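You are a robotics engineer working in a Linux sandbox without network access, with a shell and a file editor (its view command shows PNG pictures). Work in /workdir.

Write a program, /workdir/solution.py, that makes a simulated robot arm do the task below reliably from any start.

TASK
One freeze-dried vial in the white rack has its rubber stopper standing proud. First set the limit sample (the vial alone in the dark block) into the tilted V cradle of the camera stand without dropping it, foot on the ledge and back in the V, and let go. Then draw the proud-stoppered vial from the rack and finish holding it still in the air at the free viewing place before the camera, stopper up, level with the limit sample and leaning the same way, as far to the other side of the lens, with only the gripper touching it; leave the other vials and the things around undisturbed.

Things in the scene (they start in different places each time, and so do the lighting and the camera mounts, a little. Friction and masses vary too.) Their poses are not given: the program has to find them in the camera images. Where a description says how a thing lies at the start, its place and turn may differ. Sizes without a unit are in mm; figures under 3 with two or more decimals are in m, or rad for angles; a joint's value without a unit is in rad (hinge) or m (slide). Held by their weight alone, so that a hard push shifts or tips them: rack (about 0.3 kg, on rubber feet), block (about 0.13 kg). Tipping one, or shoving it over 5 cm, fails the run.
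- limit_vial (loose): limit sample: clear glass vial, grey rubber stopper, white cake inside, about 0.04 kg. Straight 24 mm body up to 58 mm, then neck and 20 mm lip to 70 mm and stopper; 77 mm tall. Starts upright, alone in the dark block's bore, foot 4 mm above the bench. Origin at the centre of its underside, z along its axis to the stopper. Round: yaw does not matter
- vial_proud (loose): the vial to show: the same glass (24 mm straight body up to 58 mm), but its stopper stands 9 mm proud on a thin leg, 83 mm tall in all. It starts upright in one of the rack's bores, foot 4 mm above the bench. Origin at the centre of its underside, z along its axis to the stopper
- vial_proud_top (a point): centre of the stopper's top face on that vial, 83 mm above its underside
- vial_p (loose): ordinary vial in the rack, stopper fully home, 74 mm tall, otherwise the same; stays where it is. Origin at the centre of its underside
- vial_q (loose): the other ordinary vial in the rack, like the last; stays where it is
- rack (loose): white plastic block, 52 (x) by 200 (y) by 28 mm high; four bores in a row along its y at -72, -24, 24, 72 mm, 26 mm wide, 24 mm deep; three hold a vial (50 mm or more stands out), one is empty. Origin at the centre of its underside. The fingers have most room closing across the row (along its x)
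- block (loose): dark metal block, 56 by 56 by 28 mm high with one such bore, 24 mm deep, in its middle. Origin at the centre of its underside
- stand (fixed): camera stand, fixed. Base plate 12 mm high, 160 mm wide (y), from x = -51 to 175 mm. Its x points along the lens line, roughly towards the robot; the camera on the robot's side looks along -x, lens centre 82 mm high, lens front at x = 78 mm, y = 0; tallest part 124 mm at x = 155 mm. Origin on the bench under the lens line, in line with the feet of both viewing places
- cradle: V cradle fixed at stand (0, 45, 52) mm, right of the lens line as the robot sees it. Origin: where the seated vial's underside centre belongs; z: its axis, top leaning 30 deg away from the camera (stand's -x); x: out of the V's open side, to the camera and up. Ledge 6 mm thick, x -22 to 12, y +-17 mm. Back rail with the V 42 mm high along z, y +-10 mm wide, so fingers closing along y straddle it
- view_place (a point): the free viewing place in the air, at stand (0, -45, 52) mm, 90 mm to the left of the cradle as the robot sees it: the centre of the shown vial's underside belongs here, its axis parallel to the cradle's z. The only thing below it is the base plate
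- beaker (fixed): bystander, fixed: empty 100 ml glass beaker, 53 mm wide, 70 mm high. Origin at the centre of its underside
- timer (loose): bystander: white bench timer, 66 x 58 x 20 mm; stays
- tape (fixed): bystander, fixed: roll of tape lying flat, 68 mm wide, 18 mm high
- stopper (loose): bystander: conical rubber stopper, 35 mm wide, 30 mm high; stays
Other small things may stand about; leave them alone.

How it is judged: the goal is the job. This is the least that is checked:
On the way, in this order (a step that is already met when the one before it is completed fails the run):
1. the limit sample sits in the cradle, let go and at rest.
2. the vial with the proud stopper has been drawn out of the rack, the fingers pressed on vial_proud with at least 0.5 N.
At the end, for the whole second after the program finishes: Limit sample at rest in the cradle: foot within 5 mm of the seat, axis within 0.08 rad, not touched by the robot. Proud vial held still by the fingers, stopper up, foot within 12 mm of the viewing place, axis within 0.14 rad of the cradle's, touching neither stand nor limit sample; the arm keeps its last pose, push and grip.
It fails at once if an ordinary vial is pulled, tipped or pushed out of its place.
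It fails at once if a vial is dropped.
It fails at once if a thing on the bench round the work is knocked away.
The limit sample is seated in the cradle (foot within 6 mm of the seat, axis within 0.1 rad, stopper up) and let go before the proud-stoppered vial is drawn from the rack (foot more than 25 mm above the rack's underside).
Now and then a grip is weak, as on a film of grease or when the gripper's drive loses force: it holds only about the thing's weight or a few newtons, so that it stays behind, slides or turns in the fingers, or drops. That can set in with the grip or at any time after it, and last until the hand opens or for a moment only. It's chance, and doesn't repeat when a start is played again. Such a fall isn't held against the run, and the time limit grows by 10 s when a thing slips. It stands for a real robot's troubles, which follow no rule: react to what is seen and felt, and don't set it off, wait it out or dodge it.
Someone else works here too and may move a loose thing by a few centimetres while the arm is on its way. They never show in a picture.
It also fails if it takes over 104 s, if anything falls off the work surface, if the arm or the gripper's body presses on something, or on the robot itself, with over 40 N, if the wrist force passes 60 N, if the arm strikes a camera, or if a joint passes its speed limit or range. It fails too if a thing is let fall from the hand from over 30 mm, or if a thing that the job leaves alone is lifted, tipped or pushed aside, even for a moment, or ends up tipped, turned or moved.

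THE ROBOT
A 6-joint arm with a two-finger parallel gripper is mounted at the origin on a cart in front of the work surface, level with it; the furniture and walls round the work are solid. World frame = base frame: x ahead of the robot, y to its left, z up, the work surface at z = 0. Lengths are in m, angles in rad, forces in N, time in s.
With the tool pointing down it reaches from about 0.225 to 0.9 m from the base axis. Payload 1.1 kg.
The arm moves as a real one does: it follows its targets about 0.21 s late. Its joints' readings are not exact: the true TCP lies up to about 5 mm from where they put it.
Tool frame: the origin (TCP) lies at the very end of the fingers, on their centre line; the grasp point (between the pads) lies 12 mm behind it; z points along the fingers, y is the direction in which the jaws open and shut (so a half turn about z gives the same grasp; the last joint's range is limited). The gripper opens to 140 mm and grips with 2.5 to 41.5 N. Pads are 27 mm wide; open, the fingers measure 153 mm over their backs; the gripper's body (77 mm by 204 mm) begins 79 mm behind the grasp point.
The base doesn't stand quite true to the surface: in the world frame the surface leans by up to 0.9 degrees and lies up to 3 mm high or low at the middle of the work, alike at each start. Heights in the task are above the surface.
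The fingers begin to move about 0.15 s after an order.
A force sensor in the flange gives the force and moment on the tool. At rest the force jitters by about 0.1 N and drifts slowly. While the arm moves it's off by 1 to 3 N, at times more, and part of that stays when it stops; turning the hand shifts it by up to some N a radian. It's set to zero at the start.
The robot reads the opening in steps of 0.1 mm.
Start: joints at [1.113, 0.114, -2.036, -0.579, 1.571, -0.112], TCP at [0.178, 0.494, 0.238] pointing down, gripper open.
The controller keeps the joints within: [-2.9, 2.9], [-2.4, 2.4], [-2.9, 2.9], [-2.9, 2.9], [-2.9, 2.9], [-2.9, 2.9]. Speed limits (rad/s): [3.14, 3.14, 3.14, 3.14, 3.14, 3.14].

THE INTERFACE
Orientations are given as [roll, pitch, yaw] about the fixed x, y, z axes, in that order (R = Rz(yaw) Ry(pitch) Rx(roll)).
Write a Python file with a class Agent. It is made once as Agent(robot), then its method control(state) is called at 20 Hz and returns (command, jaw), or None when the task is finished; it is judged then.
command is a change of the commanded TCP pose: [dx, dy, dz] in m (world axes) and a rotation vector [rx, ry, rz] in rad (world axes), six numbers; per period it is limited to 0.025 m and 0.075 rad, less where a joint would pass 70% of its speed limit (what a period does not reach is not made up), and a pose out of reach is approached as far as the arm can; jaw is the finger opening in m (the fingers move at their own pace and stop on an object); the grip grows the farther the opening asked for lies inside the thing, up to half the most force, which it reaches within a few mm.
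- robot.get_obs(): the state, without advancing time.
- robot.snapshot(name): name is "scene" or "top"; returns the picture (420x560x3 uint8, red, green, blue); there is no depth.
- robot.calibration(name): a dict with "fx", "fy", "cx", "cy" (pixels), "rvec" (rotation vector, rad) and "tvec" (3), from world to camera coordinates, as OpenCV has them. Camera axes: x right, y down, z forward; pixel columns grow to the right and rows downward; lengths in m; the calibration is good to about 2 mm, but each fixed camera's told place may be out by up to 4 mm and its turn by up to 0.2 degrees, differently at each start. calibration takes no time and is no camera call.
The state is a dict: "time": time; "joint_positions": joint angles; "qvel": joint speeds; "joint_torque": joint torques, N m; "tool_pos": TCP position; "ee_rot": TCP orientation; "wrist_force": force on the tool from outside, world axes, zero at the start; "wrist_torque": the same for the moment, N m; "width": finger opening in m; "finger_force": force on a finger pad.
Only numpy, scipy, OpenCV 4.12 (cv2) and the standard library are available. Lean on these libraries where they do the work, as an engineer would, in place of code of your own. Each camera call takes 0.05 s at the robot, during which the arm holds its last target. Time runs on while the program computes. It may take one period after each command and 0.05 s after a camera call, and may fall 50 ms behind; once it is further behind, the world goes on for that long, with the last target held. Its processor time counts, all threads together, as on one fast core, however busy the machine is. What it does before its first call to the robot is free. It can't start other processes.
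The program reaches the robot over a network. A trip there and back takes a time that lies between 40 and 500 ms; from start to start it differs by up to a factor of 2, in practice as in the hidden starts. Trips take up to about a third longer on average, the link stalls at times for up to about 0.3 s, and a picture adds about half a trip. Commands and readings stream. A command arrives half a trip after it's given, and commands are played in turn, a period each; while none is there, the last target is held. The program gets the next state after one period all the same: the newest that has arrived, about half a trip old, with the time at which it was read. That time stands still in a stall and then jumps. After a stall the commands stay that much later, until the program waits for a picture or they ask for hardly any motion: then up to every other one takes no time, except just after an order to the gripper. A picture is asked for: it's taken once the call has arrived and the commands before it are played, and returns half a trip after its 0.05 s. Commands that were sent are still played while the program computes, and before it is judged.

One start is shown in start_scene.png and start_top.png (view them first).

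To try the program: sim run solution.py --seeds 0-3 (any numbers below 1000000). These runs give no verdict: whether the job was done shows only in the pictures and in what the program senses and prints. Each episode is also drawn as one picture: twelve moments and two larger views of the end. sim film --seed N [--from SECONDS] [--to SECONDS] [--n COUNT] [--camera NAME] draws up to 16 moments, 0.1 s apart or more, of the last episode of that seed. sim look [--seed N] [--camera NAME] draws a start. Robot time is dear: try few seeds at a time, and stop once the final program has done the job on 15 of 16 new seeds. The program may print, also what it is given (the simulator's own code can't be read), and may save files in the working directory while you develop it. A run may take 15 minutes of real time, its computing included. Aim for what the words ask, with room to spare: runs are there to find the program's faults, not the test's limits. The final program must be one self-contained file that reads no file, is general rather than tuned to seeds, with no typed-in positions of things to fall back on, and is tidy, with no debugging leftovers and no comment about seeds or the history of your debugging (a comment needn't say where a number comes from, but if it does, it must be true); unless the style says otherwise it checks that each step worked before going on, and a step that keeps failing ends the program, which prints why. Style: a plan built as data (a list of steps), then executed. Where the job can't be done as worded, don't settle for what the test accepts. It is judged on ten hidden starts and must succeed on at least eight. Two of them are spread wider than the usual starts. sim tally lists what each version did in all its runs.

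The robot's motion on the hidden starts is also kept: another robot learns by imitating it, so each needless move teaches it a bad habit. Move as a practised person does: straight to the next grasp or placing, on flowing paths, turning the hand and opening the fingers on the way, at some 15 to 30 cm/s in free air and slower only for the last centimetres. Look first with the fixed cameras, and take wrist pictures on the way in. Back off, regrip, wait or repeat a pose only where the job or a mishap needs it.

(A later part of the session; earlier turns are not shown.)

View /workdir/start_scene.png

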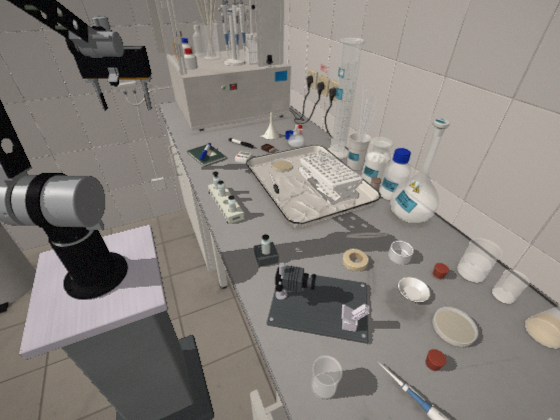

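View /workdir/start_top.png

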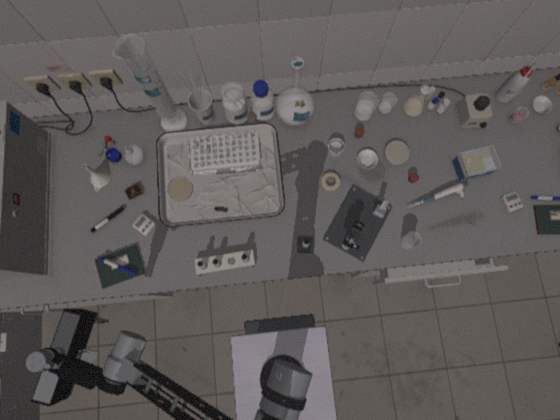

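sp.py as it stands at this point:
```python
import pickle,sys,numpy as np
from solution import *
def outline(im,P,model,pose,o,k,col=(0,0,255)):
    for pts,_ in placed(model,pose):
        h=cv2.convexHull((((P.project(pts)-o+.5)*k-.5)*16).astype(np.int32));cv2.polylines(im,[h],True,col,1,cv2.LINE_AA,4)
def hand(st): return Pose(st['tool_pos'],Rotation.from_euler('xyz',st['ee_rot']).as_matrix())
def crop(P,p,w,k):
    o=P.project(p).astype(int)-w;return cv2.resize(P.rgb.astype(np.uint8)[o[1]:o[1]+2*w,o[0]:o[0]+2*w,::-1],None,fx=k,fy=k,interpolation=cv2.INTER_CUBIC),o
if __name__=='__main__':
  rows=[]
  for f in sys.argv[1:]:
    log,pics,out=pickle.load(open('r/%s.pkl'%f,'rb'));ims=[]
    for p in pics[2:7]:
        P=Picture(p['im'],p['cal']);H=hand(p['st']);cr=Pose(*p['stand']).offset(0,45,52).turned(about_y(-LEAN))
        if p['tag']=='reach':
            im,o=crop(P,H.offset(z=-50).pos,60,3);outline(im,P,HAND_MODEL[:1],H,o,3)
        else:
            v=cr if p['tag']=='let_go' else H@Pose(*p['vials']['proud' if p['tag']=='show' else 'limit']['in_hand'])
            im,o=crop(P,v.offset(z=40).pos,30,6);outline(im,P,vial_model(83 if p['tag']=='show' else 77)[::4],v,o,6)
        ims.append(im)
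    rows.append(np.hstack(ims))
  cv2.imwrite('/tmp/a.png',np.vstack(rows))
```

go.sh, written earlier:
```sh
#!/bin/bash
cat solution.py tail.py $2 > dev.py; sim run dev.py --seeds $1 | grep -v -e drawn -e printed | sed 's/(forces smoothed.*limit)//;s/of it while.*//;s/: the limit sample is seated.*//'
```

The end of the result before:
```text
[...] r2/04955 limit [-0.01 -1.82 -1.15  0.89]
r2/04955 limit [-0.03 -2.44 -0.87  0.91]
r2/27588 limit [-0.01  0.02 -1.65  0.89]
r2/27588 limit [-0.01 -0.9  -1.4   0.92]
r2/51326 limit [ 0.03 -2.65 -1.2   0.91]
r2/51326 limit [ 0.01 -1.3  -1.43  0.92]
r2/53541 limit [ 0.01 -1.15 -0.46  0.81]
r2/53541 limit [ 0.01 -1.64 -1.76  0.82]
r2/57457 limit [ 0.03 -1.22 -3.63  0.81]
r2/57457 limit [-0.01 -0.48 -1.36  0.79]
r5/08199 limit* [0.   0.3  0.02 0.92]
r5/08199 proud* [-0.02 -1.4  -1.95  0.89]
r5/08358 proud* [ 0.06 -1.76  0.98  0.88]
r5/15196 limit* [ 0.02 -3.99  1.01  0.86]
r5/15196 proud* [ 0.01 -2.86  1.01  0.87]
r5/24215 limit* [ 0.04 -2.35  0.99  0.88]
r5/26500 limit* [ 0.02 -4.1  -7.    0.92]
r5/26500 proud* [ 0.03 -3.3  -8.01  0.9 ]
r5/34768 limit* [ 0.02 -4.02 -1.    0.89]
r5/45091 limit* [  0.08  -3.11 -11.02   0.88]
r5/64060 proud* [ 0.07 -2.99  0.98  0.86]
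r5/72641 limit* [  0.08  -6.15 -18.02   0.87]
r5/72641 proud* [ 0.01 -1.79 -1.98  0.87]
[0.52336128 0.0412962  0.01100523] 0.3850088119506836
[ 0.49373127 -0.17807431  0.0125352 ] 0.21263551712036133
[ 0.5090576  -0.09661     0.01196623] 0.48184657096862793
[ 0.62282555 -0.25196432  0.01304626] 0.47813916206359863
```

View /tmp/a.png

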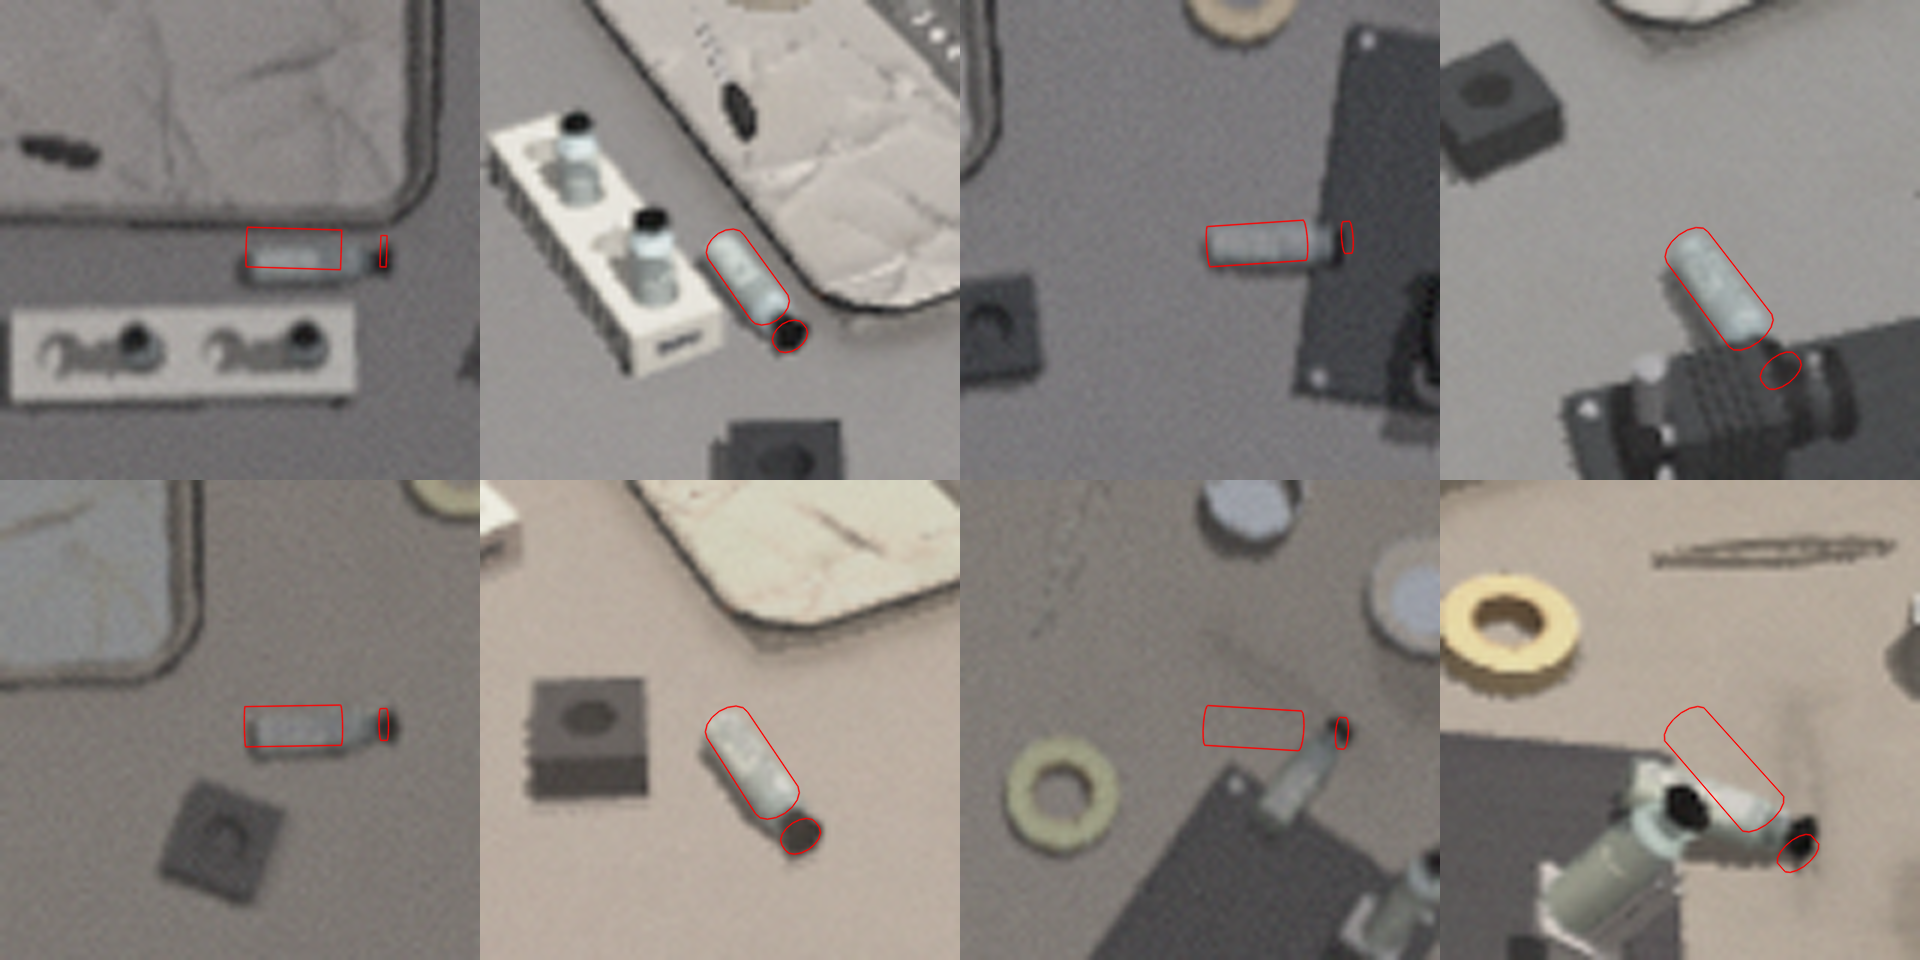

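```bash
cd /workdir; mv r r6; mkdir r; ./go.sh 48-55; ./go.sh 36; ./go.sh 38
```

```text
seed 48: ran (38.97 s, 1.72 s 
  peaks : {'wrist_N': 7.76, 'joint_speed': 0.27}
     held 0.88 0.94 [-3.1  1.   0. ] 0.01 vs goal [-1.5 -5.   0. ] F21
     feel True 5.5
     feel True 4.9
     SEATED 0.81 [1.4 0.  0. ] -0.01
    26.5 s, carry proud: the vial has slid down to its neck
    26.7 s, carry proud: the fingers are empty
     held 0.87 0.94 [-3.7  0.  -2. ] 0.02 vs goal [-2.8 -0.6 -1.7] F20
    Done
    key 02050
seed 49: ran (28.79 s, 1.55 s 
  peaks : {'wrist_N': 5.64, 'joint_speed': 0.25}
     held 0.93 0.94 [0.9 1.  1. ] -0.01 vs goal [ 2.3 -4.8  1.3] F21
     feel True 5.3
     feel True 5.7
     SEATED 0.91 [ 1.1 -0.   2. ] -0.00
     held 0.89 0.94 [2.2 0.  1.1] -0.03 vs goal [ 2.9 -2.2  1.7] F20
    Done
    key 07979
seed 50: ran (32.21 s, 1.62 s 
  peaks : {'wrist_N': 7.18, 'joint_speed': 0.3}
     held 0.91 0.93 [-0.5 -0.  -2.9] -0.04 vs goal [-0.1 -8.8 -2.3] F21
     feel True 6.7
     feel True 6.8
     SEATED 0.90 [ 0.2  0.  -1. ] -0.00
     held 0.88 0.93 [-2.  0. -3.] 0.00 vs goal [-2.1 -1.  -2. ] F21
    Done
    key 02700
seed 51: ran (30.47 s, 1.57 s 
  peaks : {'wrist_N': 6.96, 'joint_speed': 0.24}
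     held 0.91 0.94 [-2.6 -0.  -3. ] -0.00 vs goal [ 0.2 -3.7 -3.6] F21
     feel True 5.2
     feel True 5.2
     SEATED 0.90 [2.4 2.  1. ] -0.01
     held 0.89 0.94 [-2.8 -0.  -2. ] 0.02 vs goal [-3.  -0.5 -1. ] F21
    Done
    key 83374
seed 52: ran (29.67 s, 1.61 s 
  peaks : {'wrist_N': 6.06, 'joint_speed': 0.31}
     held 0.92 0.91 [-0.1 -0.  -2. ] -0.01 vs goal [-0.8 -5.4 -0.7] F21
     feel True 7.0
     feel True 6.0
     SEATED 0.91 [-1.7 -2.  -1. ] 0.01
     held 0.85 0.93 [ 2.3  0.  -4. ] 0.00 vs goal [ 3.3 -1.  -3.7] F21
    Done
    key 70905
seed 53: ran (34.63 s, 1.88 s 
  peaks : {'wrist_N': 7.61, 'joint_speed': 0.3}
     held 0.89 0.92 [1.9 1.  0.1] -0.04 vs goal [ 1.5 -3.6  1.1] F21
     feel True 5.3
     feel True 5.9
     SEATED 0.84 [-1. -2.  0.] -0.02
     held 0.87 0.93 [-3.5  0.  -8. ] 0.01 vs goal [-2.4 -3.4 -7.7] F21
     held 0.85 0.93 [ 1.6 -0.   3. ] 0.03 vs goal [2.2 1.5 3.5] F21
    Done
    key 69968
seed 54: ran (32.02 s, 1.56 s 
  peaks : {'wrist_N': 7.24, 'joint_speed': 0.25}
     held 0.87 0.96 [ 0.3  1.  -0.9] -0.02 vs goal [ 0.2 -3.5  0.1] F21
     feel True 5.7
     feel True 4.7
     SEATED 0.75 [ 0.7 -1.   0. ] -0.01
     held 0.78 0.96 [ 1.1  1.  -3. ] -0.01 vs goal [ 2.8 -2.  -3.1] F21
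    Done
    key 46969
seed 55: ran (28.96 s, 1.5 s 
  peaks : {'wrist_N': 5.56, 'joint_speed': 0.28}
     held 0.93 0.93 [-1.9  0.  -2. ] 0.00 vs goal [-0.9 -7.1 -1.5] F21
     feel True 6.8
     feel True 6.2
     SEATED 0.91 [1.4 1.  0. ] -0.01
     held 0.91 0.92 [ 2.8 -0.  -2.9] -0.04 vs goal [ 2.4 -1.8 -1.6] F21
    Done
    key 13809
8 run
seed 36: ran (34.75 s, 1.63 s 
  peaks : {'wrist_N': 7.45, 'joint_speed': 0.25}
     held 0.89 0.96 [ 0.8 -0.  -1.9] -0.04 vs goal [ 1.4 -6.4 -1.1] F21
     feel True 6.8
     feel True 5.9
     SEATED 0.91 [1.1 2.  0. ] -0.00
    23.7 s, carry proud: the vial has slid down to its neck
    24.0 s, carry proud: the fingers are empty
     held 0.82 0.96 [2.5 0.  1.1] -0.04 vs goal [4.  0.7 1.2] F21
    Done
    key 45751
1 run
seed 38: ran (31.95 s, 1.58 s 
  peaks : {'wrist_N': 6.68, 'joint_speed': 0.29}
     held 0.91 0.95 [-1.1  0.   0. ] -0.01 vs goal [ 0.8 -4.2 -0.1] F21
     feel True 4.5
     feel True 5.5
     SEATED 0.87 [ 0.5 -1.  -1. ] -0.01
     held 0.90 0.96 [-1.7  0.  -3. ] 0.02 vs goal [-1.9 -0.6 -2. ] F21
    Done
    key 09673
1 run
```

```bash
cd /workdir; cat > lg2.py <<'E'
from sp import *
np.set_printoptions(precision=1,suppress=True,linewidth=200)
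log,pics,out=pickle.load(open(sys.argv[1],'rb'))
for t,st,tg,j in log[::2]:
    if float(sys.argv[2])<st['time']<float(sys.argv[3]): print(t,'%.2f'%st['time'],tg[0]*1e3,st['tool_pos']*1e3,st['wrist_force'],'%.1f %.1f'%(st['width']*1e3,st['finger_force']))
E
python3 lg2.py r/02050.pkl 25.2 27.2; python3 lg2.py r6/54931.pkl 6.7 8.5;python3 lg2.py r/45751.pkl 22.4 24.2; sim tally | tail -4; sim film --seed 49 --from 1 --to 29 --n 16
```

```bash
cd /workdir; sed -n '/^# -* job/,$p' solution.py; awk 'length>120' solution.py; wc -l solution.py
```

```text
grasp 25.28 [377.8 257.6  35.3] [378.4 258.5  36.7] [ 0.1  0.8 -0. ] 38.9 0.0
grasp 25.38 [377.8 257.6  35.3] [378.4 258.4  36.5] [0.3 1.  0.1] 27.8 0.0
carry 25.49 [377.8 257.6  35.8] [378.8 258.6  36.7] [1.6 1.4 0.5] 23.6 20.4
carry 25.59 [377.8 257.6  38.2] [378.8 258.6  36.6] [1.8 1.4 0.6] 23.6 20.4
carry 25.69 [377.8 257.6  43.8] [378.7 258.6  36.5] [ 1.   1.5 -0.1] 24.0 1.3
carry 25.80 [377.8 257.6  51.4] [378.5 258.5  36.3] [0.8 1.7 0.2] 24.2 0.9
carry 25.88 [377.8 257.6  60.6] [378.4 258.5  36.2] [ 0.7  1.6 -0.1] 24.2 0.9
carry 25.99 [377.8 257.6  73.5] [378.3 258.4  36.1] [0.7 1.7 0.1] 24.3 0.9
carry 26.07 [377.8 257.6  90.7] [377.8 258.2  36.2] [ 0.8  1.6 -0.6] 24.6 0.9
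carry 26.19 [377.9 257.6 110.3] [377.3 257.9  39.3] [ 0.1  1.5 -0.1] 24.9 0.9
carry 26.29 [378.6 256.1 128.5] [376.8 257.6  44.6] [ 0.6  1.4 -0.7] 24.6 0.9
carry 26.39 [381.7 249.2 140.8] [377.  257.7  52.2] [ 0.1  0.6 -1.2] 24.0 0.9
carry 26.48 [384.5 243.1 143.8] [377.3 257.9  61.1] [ 0.1  1.2 -1. ] 20.2 0.7
carry 26.60 [384.5 243.1 145.1] [377.3 257.9  76.2] [-0.5  0.7 -0.5] 19.4 0.9
back_off 26.69 [384.5 243.1 146.7] [377.5 258.   91.3] [-0.4  0.7 -0.2] 14.1 0.0
back_off 26.79 [384.5 243.1 146.7] [377.9 258.  109.4] [-0.8  0.6 -1.1] 12.2 0.0
back_off 26.88 [384.5 243.1 146.7] [379.2 256.  124.6] [ 0.2  1.  -0.3] 12.1 0.0
back_off 26.98 [384.5 243.1 146.7] [381.9 251.  136.5] [0.5 1.1 0.4] 12.0 0.0
back_off 27.09 [384.5 243.1 146.7] [383.2 247.1 142.3] [-0.1  0.9 -0.3] 12.0 0.0
back_off 27.17 [384.5 243.1 146.7] [383.6 245.6 144.3] [-0.4  1.3 -1. ] 12.0 0.0
grasp 6.71 [454.  -74.8  41.8] [454.5 -74.2  43.7] [-0.1 -1.   0.3] 62.5 0.0
grasp 6.81 [454.  -74.8  41.8] [454.7 -74.3  43.4] [-0.2 -1.   0.2] 52.8 0.0
grasp 6.91 [454.  -74.8  41.8] [454.6 -74.3  43.1] [ 0.  -0.8  0.5] 41.5 0.0
grasp 7.01 [454.  -74.8  41.8] [454.5 -74.3  42.9] [-0.2 -0.5  0.3] 30.0 0.0
carry 7.10 [454.  -74.8  41.9] [454.4 -74.2  42.7] [-0.6 -0.6  1.1] 23.6 20.6
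carry 7.21 [454.  -74.8  43.1] [454.4 -74.2  42.7] [-1.1 -0.2  1.6] 23.6 20.6
carry 7.30 [454.  -74.8  47.1] [454.2 -74.1  42.6] [-1.3  0.1  1. ] 23.8 4.9
carry 7.38 [454.  -74.8  53.9] [454.2 -74.1  42.5] [-1.  -0.2  0.8] 23.9 1.9
carry 7.50 [454.  -74.8  62.2] [454.2 -74.1  42.5] [-1.  -0.2  0.5] 23.9 1.8
carry 7.59 [454.  -74.8  73. ] [454.2 -74.1  42.4] [-1.1 -0.2  0.6] 23.9 1.8
carry 7.70 [454.3 -75.6  87.2] [453.7 -74.   43.4] [ 0.5 -1.2  0.3] 23.9 1.8
carry 7.80 [455.9 -80.3 100.8] [453.4 -73.9  46.9] [ 0.4 -0.2 -0.8] 23.9 1.8
carry 7.91 [459.6 -91.1 108.6] [453.7 -74.   53.8] [ 0.  -0.2 -0.8] 23.8 1.8
carry 8.00 [462.1 -98.3 110.5] [454.1 -74.1  61.3] [-0.5  0.1 -0.8] 19.7 2.7
carry 8.10 [462.1 -98.3 111.7] [454.2 -74.1  71.7] [-1.1 -0.6 -0.4] 19.3 1.8
back_off 8.21 [462.1 -98.3 113.3] [455.  -75.6  85.3] [-0.7  0.  -0.2] 14.0 0.0
back_off 8.30 [462.1 -98.3 113.3] [456.9 -80.1  96.5] [-0.1 -0.2  0. ] 12.2 0.0
back_off 8.41 [462.1 -98.3 113.3] [460.6 -88.7 105.9] [-0.2 -0.6 -0.2] 12.1 0.0
grasp 22.44 [427.9 171.1  31.5] [428.4 171.9  33. ] [ 0.4  0.3 -0.1] 56.4 0.0
grasp 22.54 [427.9 171.1  31.5] [428.4 171.9  32.7] [0.7 0.  0.1] 45.4 0.0
grasp 22.65 [427.9 171.1  31.5] [428.4 171.9  32.5] [0.5 0.4 0.1] 33.1 0.0
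carry 22.75 [427.9 171.1  31.5] [428.3 171.9  32.4] [ 0.4  0.2 -0.4] 23.6 20.6
carry 22.85 [427.9 171.1  32.8] [428.3 171.9  32.3] [0.4 0.5 0.4] 23.6 20.6
carry 22.95 [427.9 171.1  36.8] [428.3 171.9  32.3] [0.5 0.6 0.5] 23.8 4.9
carry 23.05 [427.9 171.1  43.5] [428.3 171.8  32.3] [0.7 0.5 0.3] 23.9 1.9
carry 23.15 [427.9 171.1  51.9] [428.3 171.8  32.2] [0.4 0.6 0.3] 23.9 1.9
carry 23.24 [427.9 171.1  62.6] [428.2 171.8  32.2] [0.3 0.7 0.3] 23.9 1.9
carry 23.35 [427.9 171.1  77.8] [427.9 171.8  32.9] [ 0.9  0.3 -0.8] 23.9 1.9
carry 23.45 [427.9 171.1  96.5] [427.4 171.6  35.8] [ 0.7  0.6 -0.9] 23.9 1.9
carry 23.54 [428.  170.8 116.1] [427.1 171.5  40.9] [ 0.4  0.3 -1.6] 23.9 1.9
carry 23.65 [429.3 167.5 132.3] [427.5 171.7  49.3] [ 1.1  0.2 -0.9] 23.9 1.9
carry 23.74 [430.9 163.5 137.7] [427.8 171.7  58.5] [0.9 0.7 0. ] 21.9 0.3
carry 23.85 [430.9 163.5 139. ] [427.8 171.7  72.7] [ 0.4 -0.  -1.5] 19.3 1.9
carry 23.94 [430.9 163.5 143. ] [428.1 171.8  87.9] [ 0.7  0.5 -0.8] 15.3 0.0
back_off 24.04 [430.9 163.5 143. ] [428.6 171.9 106.1] [ 0.6  0.4 -1.3] 12.4 0.0
back_off 24.14 [430.9 163.5 143. ] [429.8 170.  122.8] [-0.4  0.8  0.1] 12.1 0.0
version 18, dev.py: 4 runs, on seeds 36-39; peak wrist force 10 N, highest fall 6 mm, largest shift of a thing to be left alone 0 mm
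version 19, dev.py: 8 runs, on seeds 40-47; peak wrist force 12 N, highest fall 0 mm, largest shift of a thing to be left alone 1 mm
version 20, dev.py: 10 runs, on seeds 36,38,48-55; peak wrist force 8 N, highest fall 0 mm, largest shift of a thing to be left alone 3 mm
The program as it stands hasn't run.
picture: /workdir/pics/part_4_49.png
```

```text
# ------------------------------------------------------------------------------------------- job

OPEN, AJAR, SHUT = 0.064, 0.048, 0.012  # jaw orders, m
BODY_WIDTH, NECK_WIDTH = 0.022, 0.015   # least openings on a vial's body and on its head, m
FIRM = 6.0                              # least pad force of a sound grip, N
HOVER = 100                             # fingertips above a vial's foot for the close look, mm
FACING = np.diag([-1.0, 1.0, -1.0])     # from a vial's frame to a hand pointing down its axis
FOOT_FIRST = 0.06                       # tilt that brings the foot into the V before the top, rad
SLANTS = np.radians([55, 65])           # between the fingers and the axis of a vial picked up lying


def hand_over(point, height):
    """The hand over a point, pointing down, its last joint in the middle of its range."""
    return Pose(np.r_[point[:2], height], about_z(azimuth(-point)) @ FACING)


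@dataclass
class Vial:
    height: int                # mm
    grasp_height: int          # fingertips above the foot, mm
    clear_height: float        # foot height that clears what stands round it, m
    holder: Pose               # the rack or block it starts in
    holder_model: list
    bore: Pose                 # its place in the holder's frame
    goal: Pose                 # where it is carried to
    pose: Pose = None          # where it rests while it is not held
    in_hand: Pose = None       # its pose in the tool frame while it is held
    by_head: bool = False      # it has slid so far that the fingers hold only its lip or stopper
    slips: int = 0             # times it was seen to have moved in the present grip

    def grip(self, lift=0):
        """The hand's pose for grasping it along its axis, or lift mm short of that."""
        return self.pose.offset(z=self.grasp_height + lift).turned(FACING)


class Job:
    """The plan's actions. Poses of things are as the scene camera sees them."""

    def __init__(self, robot, arm):
        self.robot, self.arm = robot, arm
        self.home = arm.target
        self.vials = {}
        self.start_views = self.stand = self.cradle = self.view_place = None
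        self.top_error = np.zeros(3)  # where the top camera sees a point, less where the scene camera does
        self.skew = np.zeros(3)       # where the scene camera sees the hand, less where the joints put it
        self.skew_at_stand = None     # the same, as last measured over the stand

    def run(self):
        todo, failures = list(PLAN), Counter()
        while todo:
            step = todo.pop(0)
            try:
                yield from getattr(self, step.action)(self.vials.get(step.vial))
            except Mishap as mishap:
                failures[step] += 1
                print(f"{self.arm.state['time']:.1f} s, {step.action} {step.vial or ''}: {mishap}")
                if failures[step] == MOST_TRIES:
                    print(f"Giving up: {step.action} has failed {MOST_TRIES} times.")
                    return
                if mishap.remedy is None:
                    todo.insert(0, step)
                else:
                    actions, resume_at = REMEDIES[mishap.remedy]
                    todo = [Step(action, step.vial) for action in actions]
                    todo += PLAN[PLAN.index(Step(resume_at, step.vial)):]
        print("Done: the limit sample is seated and the proud-stoppered vial is shown.")

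    # Looking and handling

    def look(self, camera):
        picture = Picture(self.robot.snapshot(camera), self.robot.calibration(camera))
        if camera == "top":
            picture.view = picture.view @ WORLD.moved(self.top_error)
        self.arm.update(self.robot.get_obs())
        return picture

    def look_with_both(self):
        return Views(self.look("top"), self.look("scene"))

    def move_hand(self, *legs):
        return self.arm.glide(*[(pose.moved(-self.skew), speed) for pose, speed in legs])

    def move_vial(self, vial, *legs):
        for _ in self.move_hand(*[(pose @ vial.in_hand.inverse(), speed) for pose, speed in legs]):
            yield
            self.check_grip(vial)

    @property
    def hand(self):
        """Where the hand has been sent."""
        return self.arm.target.moved(self.skew)

    def check_grip(self, vial):
        width = self.arm.state["width"]
        if width < NECK_WIDTH:
            raise Mishap("the fingers are empty", "empty")
        if width < BODY_WIDTH and not vial.by_head:
            vial.by_head = True
            vial.in_hand = Pose(vial.in_hand.offset(z=-SHOULDER - 6).pos * [1, 1, 0] + (SHOULDER + 6) * MM * UP,
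                                vial.in_hand.rot)
            raise Mishap("the vial has slid down to its neck", "shifted")

    def close_on(self, vial):
        """Close the fingers, afresh if they press too weakly, and note how the vial lies in them."""
        arm = self.arm
        for _ in range(MOST_TRIES):
            yield from arm.move_jaw(SHUT, 0.12)
            yield from arm.wait_until(lambda: arm.state["finger_force"] > FIRM, 1.2)
            if arm.state["finger_force"] > FIRM or arm.state["width"] < NECK_WIDTH:
                break
            yield from arm.move_jaw(AJAR, 0.15)
            yield from arm.hold(0.3)
        if not BODY_WIDTH < arm.state["width"] < 0.027 or arm.state["finger_force"] <= FIRM:
            raise Mishap("the fingers have not closed firmly on the vial's body", "empty")
        vial.in_hand, vial.by_head, vial.slips = self.hand.inverse() @ vial.pose, False, 0

    def release(self):
        yield from self.arm.move_jaw(0.03, 0.08)
        yield from self.arm.move_jaw(AJAR, 0.15)
        yield from self.arm.hold(0.1)

    @staticmethod
    def find_in_holder(scene, vial):
        """Follow the holder, in case it has been moved; whether the vial's head shows above its bore."""
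        is_round = vial.holder_model is BLOCK_MODEL
        poses = [vial.holder.turned(about_z(turn)) for turn in ([0.0] if is_round else np.arange(-0.5, 0.51, 0.1))]
        rough = scene.search(vial.holder_model, poses, 25, 1)[0]
        holder = scene.fit(vial.holder_model, on_bench(rough.pose), 2, () if is_round else (0.04, 0.02))
        head = scene.slide(vial_model(vial.height, 50), holder.pose @ vial.bore, 1, margin=1)
        moved = np.linalg.norm(holder.pose.pos - vial.holder.pos) > 10 * MM
        if head.score < 0.66 or moved and holder.score < 0.6:
            return False
        vial.holder, vial.pose = holder.pose, head.pose
        return True

    # Steps of the plan

    def survey(self, _):
        """Find the stand, the block and the rack, and tell which vial has the proud stopper."""
        yield
        self.top_error = np.zeros(3)
        views = self.start_views = self.look_with_both()
        self.stand = find_stand(views)
        self.cradle = self.stand.offset(0, 45, 52).turned(about_y(-LEAN))
        self.view_place = self.cradle.offset(y=-90)
        block = find_on_bench(views, "block", BLOCK_MODEL, [0.0])
        block = block.turned(about_z(azimuth(block.pos - views.scene.eye) - np.pi / 2))
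        rack, heights = find_rack(views)
        self.top_error = find_top_camera_error(views.top, self.stand)
        self.vials = {
            "limit": Vial(LIMIT, 39, 0.07, block, BLOCK_MODEL, bore(),
                          self.cradle.offset(12, 0, 22).turned(about_y(FOOT_FIRST))),
            "proud": Vial(PROUD, 32, 0.115, rack, rack_model(heights), bore(BORES[heights.index(PROUD)]),
                          self.view_place),
        }

    def reach(self, vial):
        """Bring the fingers over the vial, and look at the hand and the vial together."""
        self.arm.jaw = OPEN
        vial.pose = vial.holder @ vial.bore
        hover = vial.grip(HOVER - vial.grasp_height)
        way_back = (self.hand.pos - hover.pos) * [1, 1, 0]
        approach = hover.moved(min(1, np.linalg.norm(way_back) / 0.1) * (0.04 * unit(way_back + 1e-9) + 0.02 * UP))
        yield from self.move_hand((approach, FAST), (hover, BRISK))
        yield from self.arm.hold(0.2)
        scene = self.look("scene")
        hand = self.arm.pose
        seen = scene.slide(HAND_FROM_SIDE, hand, 5, normal=UP + 0.5 * unit(scene.eye - hand.pos))
        if seen.score > 0.55:
            self.skew = seen.pose.pos - hand.pos
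        if not self.find_in_holder(scene, vial):
            raise Mishap("the vial is not seen in its bore", "missing")

    def grasp(self, vial):
        yield from self.move_hand((vial.grip(HOVER - 5 - vial.grasp_height), BRISK), (vial.grip(), 0.12))
        yield from self.close_on(vial)

    def carry(self, vial):
        """Draw the vial straight up, and bring it to its goal from the left, behind the lens."""
        if self.skew_at_stand is not None:
            self.skew = self.skew_at_stand
        start = self.hand @ vial.in_hand
        legs = []
        rise = vial.clear_height - start.pos[2]
        if rise > 0:
            legs += [(start.moved(min(rise, 0.03) * UP), CAREFUL), (start.moved(rise * UP), 0.2)]
        if abs(vial.goal.deviation(start)[0][1]) > 50:
            legs.append((vial.goal.offset(14, -55, 22), FAST))
        yield from self.move_vial(vial, *legs, (vial.goal, 0.12))

    def inspect(self, vial):
        """See where the held vial really is, and correct the hand's and the grip's poses by that."""
        yield from self.arm.hold(0.15)
        views = self.look_with_both()
        self.check_grip(vial)
        above = views.top.slide(HAND_FROM_TOP, self.arm.pose.moved(self.skew), 4)
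        if above.score > 0.7:
            self.skew = above.pose.pos - self.arm.pose.pos
        hand = self.arm.pose.moved(self.skew)
        expected = hand @ vial.in_hand
        score, seen = measure_vial(views, self.start_views, vial.height, expected, hand)
        if score < 0.5:
            raise Mishap("the held vial cannot be made out")
        (_, aside, along), swing = expected.deviation(seen)
        if abs(swing) < 0.08:
            seen = seen.swung(-swing, 25)
        self.skew = self.skew_at_stand = self.skew + aside * MM * expected.rot[:, 1]
        hand = self.arm.pose.moved(self.skew)
        vial.in_hand = hand.inverse() @ seen
        vial.slips += abs(swing) > 0.12 or abs(along) > 8
        by_tips = seen.deviation(hand)[0][2] > SHOULDER - 8
        if by_tips or abs(swing) > 0.3 or vial.slips > 1 or self.arm.state["finger_force"] < FIRM:
            raise Mishap("the vial is loose in the fingers", "loose")
        return seen

    def seat(self, vial):
        """Feel the vial into the V and down on to the ledge; not far, as a weak grip gives way unfelt."""
        outward, _, upward = self.cradle.rot.T
        tips = vial.in_hand.inverse().pos[2] / MM
        gap = max(4, RAIL_TOP + 2 - tips)  # so that the vial meets the rail and the pads pass over it
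        yield from self.move_vial(vial, (self.cradle.offset(4, 0, gap).turned(about_y(FOOT_FIRST)), 0.05))
        in_v = yield from self.arm.feel(-outward, 8 * MM)
        on_ledge = yield from self.arm.feel(-upward, (gap + 7) * MM)
        self.check_grip(vial)
        if not (in_v or on_ledge):
            raise Mishap("the cradle is not felt", "shifted")

    def let_go(self, vial):
        """Open, withdraw along the vial's axis, and see that it sits in the seat."""
        yield from self.release()
        yield from self.move_hand((self.hand.offset(z=-65), BRISK))
        score, vial.pose = measure_vial(self.look_with_both(), self.start_views, vial.height, self.cradle)
        if score < 0.5:
            raise Mishap("the vial is not in the cradle", "missing")
        place, swing = self.cradle.deviation(vial.pose.offset(z=RAIL_TOP))
        off = np.linalg.norm(place[:2])
        if off > 4.5 or abs(swing) > 0.08:
            raise Mishap(f"the vial sits {off:.0f} mm and {swing:.2f} rad off", "askew")

    def present(self, vial):
        """Trim the hand's pose until the vial is seen at the viewing place."""
        for _ in range(MOST_TRIES):
            slips = vial.slips
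            place, swing = vial.goal.deviation((yield from self.inspect(vial)))
            if np.linalg.norm(place) < 6 and abs(swing) < 0.08 and vial.slips == slips:
                return
            yield from self.move_vial(vial, (vial.goal, 0.05))
        raise Mishap("the vial does not stay at the viewing place", "loose")

    # Steps of the remedies

    def back_off(self, vial):
        """Open and rise, and see whether the vial has stayed in its bore."""
        yield from self.release()
        yield from self.move_hand((self.hand.moved(max(0.0, 0.13 - self.hand.pos[2]) * UP), BRISK))
        yield from self.arm.hold(0.2)
        if not self.find_in_holder(self.look("scene"), vial):
            raise Mishap("the vial is not seen in its bore", "missing")

    def search(self, vial):
        """Go back to the start pose, where the first pictures show what has changed, and look."""
        if np.linalg.norm(self.arm.target.pos - self.home.pos) > MM:
            self.arm.jaw = 0.14
            yield from self.arm.glide((hand_over(self.hand.pos, 0.2), FAST), (self.home, FAST))
        yield from self.arm.hold(0.5)
        views = self.look_with_both()
        if self.find_in_holder(views.scene, vial):
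            raise Mishap("the vial is in its bore after all", "unmoved")
        limit, proud = self.vials["limit"], self.vials["proud"]
        taken = [(proud.holder @ bore(y)).pos for y in BORES] + ([limit.pose.pos] if vial is proud else [])
        vial.pose = find_fallen_vial(views, self.start_views, vial.height, self.stand, taken)

    def has_room(self, hand):
        """Whether the hand is within reach there, and clear of the stand and the rack's vials."""
        fingers = box((-14, 14), (-32, 32), (0, -30, -60))
        outline = np.vstack([fingers, box(np.linspace(-50, 19, 4), np.linspace(-102, 102, 11), (-100, -150))])
        rack = self.vials["proud"].holder
        obstacles = [(self.stand, box((70, 185), (-35, 35), (0, 130))),
                     (self.stand, box((-55, 15), (25, 65), (0, 128))),
                     (rack, box((-26, 26), (-100, 100), (0, 30))),
                     (rack, box((-16, 16), (-88, 88), (0, 84)))]
        for frame, corners in obstacles:
            points = (frame.inverse() @ hand).apply(outline)
            if np.any(np.all((points > corners.min(0)) & (points < corners.max(0)), axis=1)):
                return False
        return 0.27 < np.linalg.norm(hand.offset(z=-250).pos[:2]) < 0.87

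    def pick_up(self, vial):
        """Take a vial from the bench; a lying one at a slant, so that it can be stood up again."""
        grips = [vial.grip()]
        if vial.pose.rot[2, 2] < 0.5:
            heading = azimuth(vial.pose.rot[:, 2] @ about_z(azimuth(vial.pose.pos)))
            within_range = about_z(np.clip(heading, -2.6, 2.6) - heading)
            vial.pose = Pose(vial.pose.offset(z=45).pos, within_range @ vial.pose.rot).offset(z=-45)
            grips = [vial.pose.offset(x=3.5 - 12 + 13.5 * np.cos(slant), z=40).turned(about_y(slant) @ FACING)
                     for slant in SLANTS]
        grip = next(filter(self.has_room, grips), None)
        if grip is None:
            raise Mishap("the hand has no room where the vial lies", "missing")
        self.arm.jaw = AJAR
        yield from self.move_hand((hand_over((grip.pos + self.hand.pos) / 2, 0.2), FAST),
                                  (grip.moved(0.14 * UP), FAST), (grip.moved(0.025 * UP), BRISK), (grip, 0.05))
        yield from self.close_on(vial)
        raised = hand_over(grip.pos, 0.17) @ vial.in_hand
        yield from self.move_vial(vial, (vial.pose.moved(0.12 * UP), BRISK), (raised, FAST))

    def set_down(self, vial):
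        """Stand the vial on the plate below the viewing place, the hand leaning where it has room."""
        spot = self.stand.offset(-5, -45, PLATE_TOP)
        spots = [pose for pose in (spot, spot.turned(about_z(-np.pi / 2)))
                 if self.has_room(pose @ vial.in_hand.inverse())]
        if not spots:
            raise Mishap("the hand has no room to stand the vial down")
        vial.pose = spots[0]
        height = max(0.04, (self.hand @ vial.in_hand).pos[2] - spot.pos[2])
        yield from self.move_vial(vial, (vial.pose.moved(height * UP), 0.2), (vial.pose.offset(z=25), BRISK),
                                  (vial.pose.offset(z=5), CAREFUL))
        yield from self.arm.feel(-UP, 18 * MM)
        yield from self.release()

    def regrip(self, vial):
        """Grasp afresh a vial that rests on the plate or in the cradle, by the open fingers."""
        in_cradle = np.linalg.norm(vial.pose.pos - self.cradle.pos) < 0.03
        yield from self.move_hand((vial.grip(RAIL_TOP + 1 - vial.grasp_height if in_cradle else 0), 0.1))
        yield from self.close_on(vial)
        vial.clear_height = 0.0 if in_cradle else 0.05


class Agent:
    def __init__(self, robot):
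        self.arm = Arm(robot.get_obs())
        self.ticks = Job(robot, self.arm).run()

    def control(self, state):
        self.arm.state = state
        try:
            next(self.ticks)
        except StopIteration:
            return None
        return self.arm.command()
876 solution.py
```

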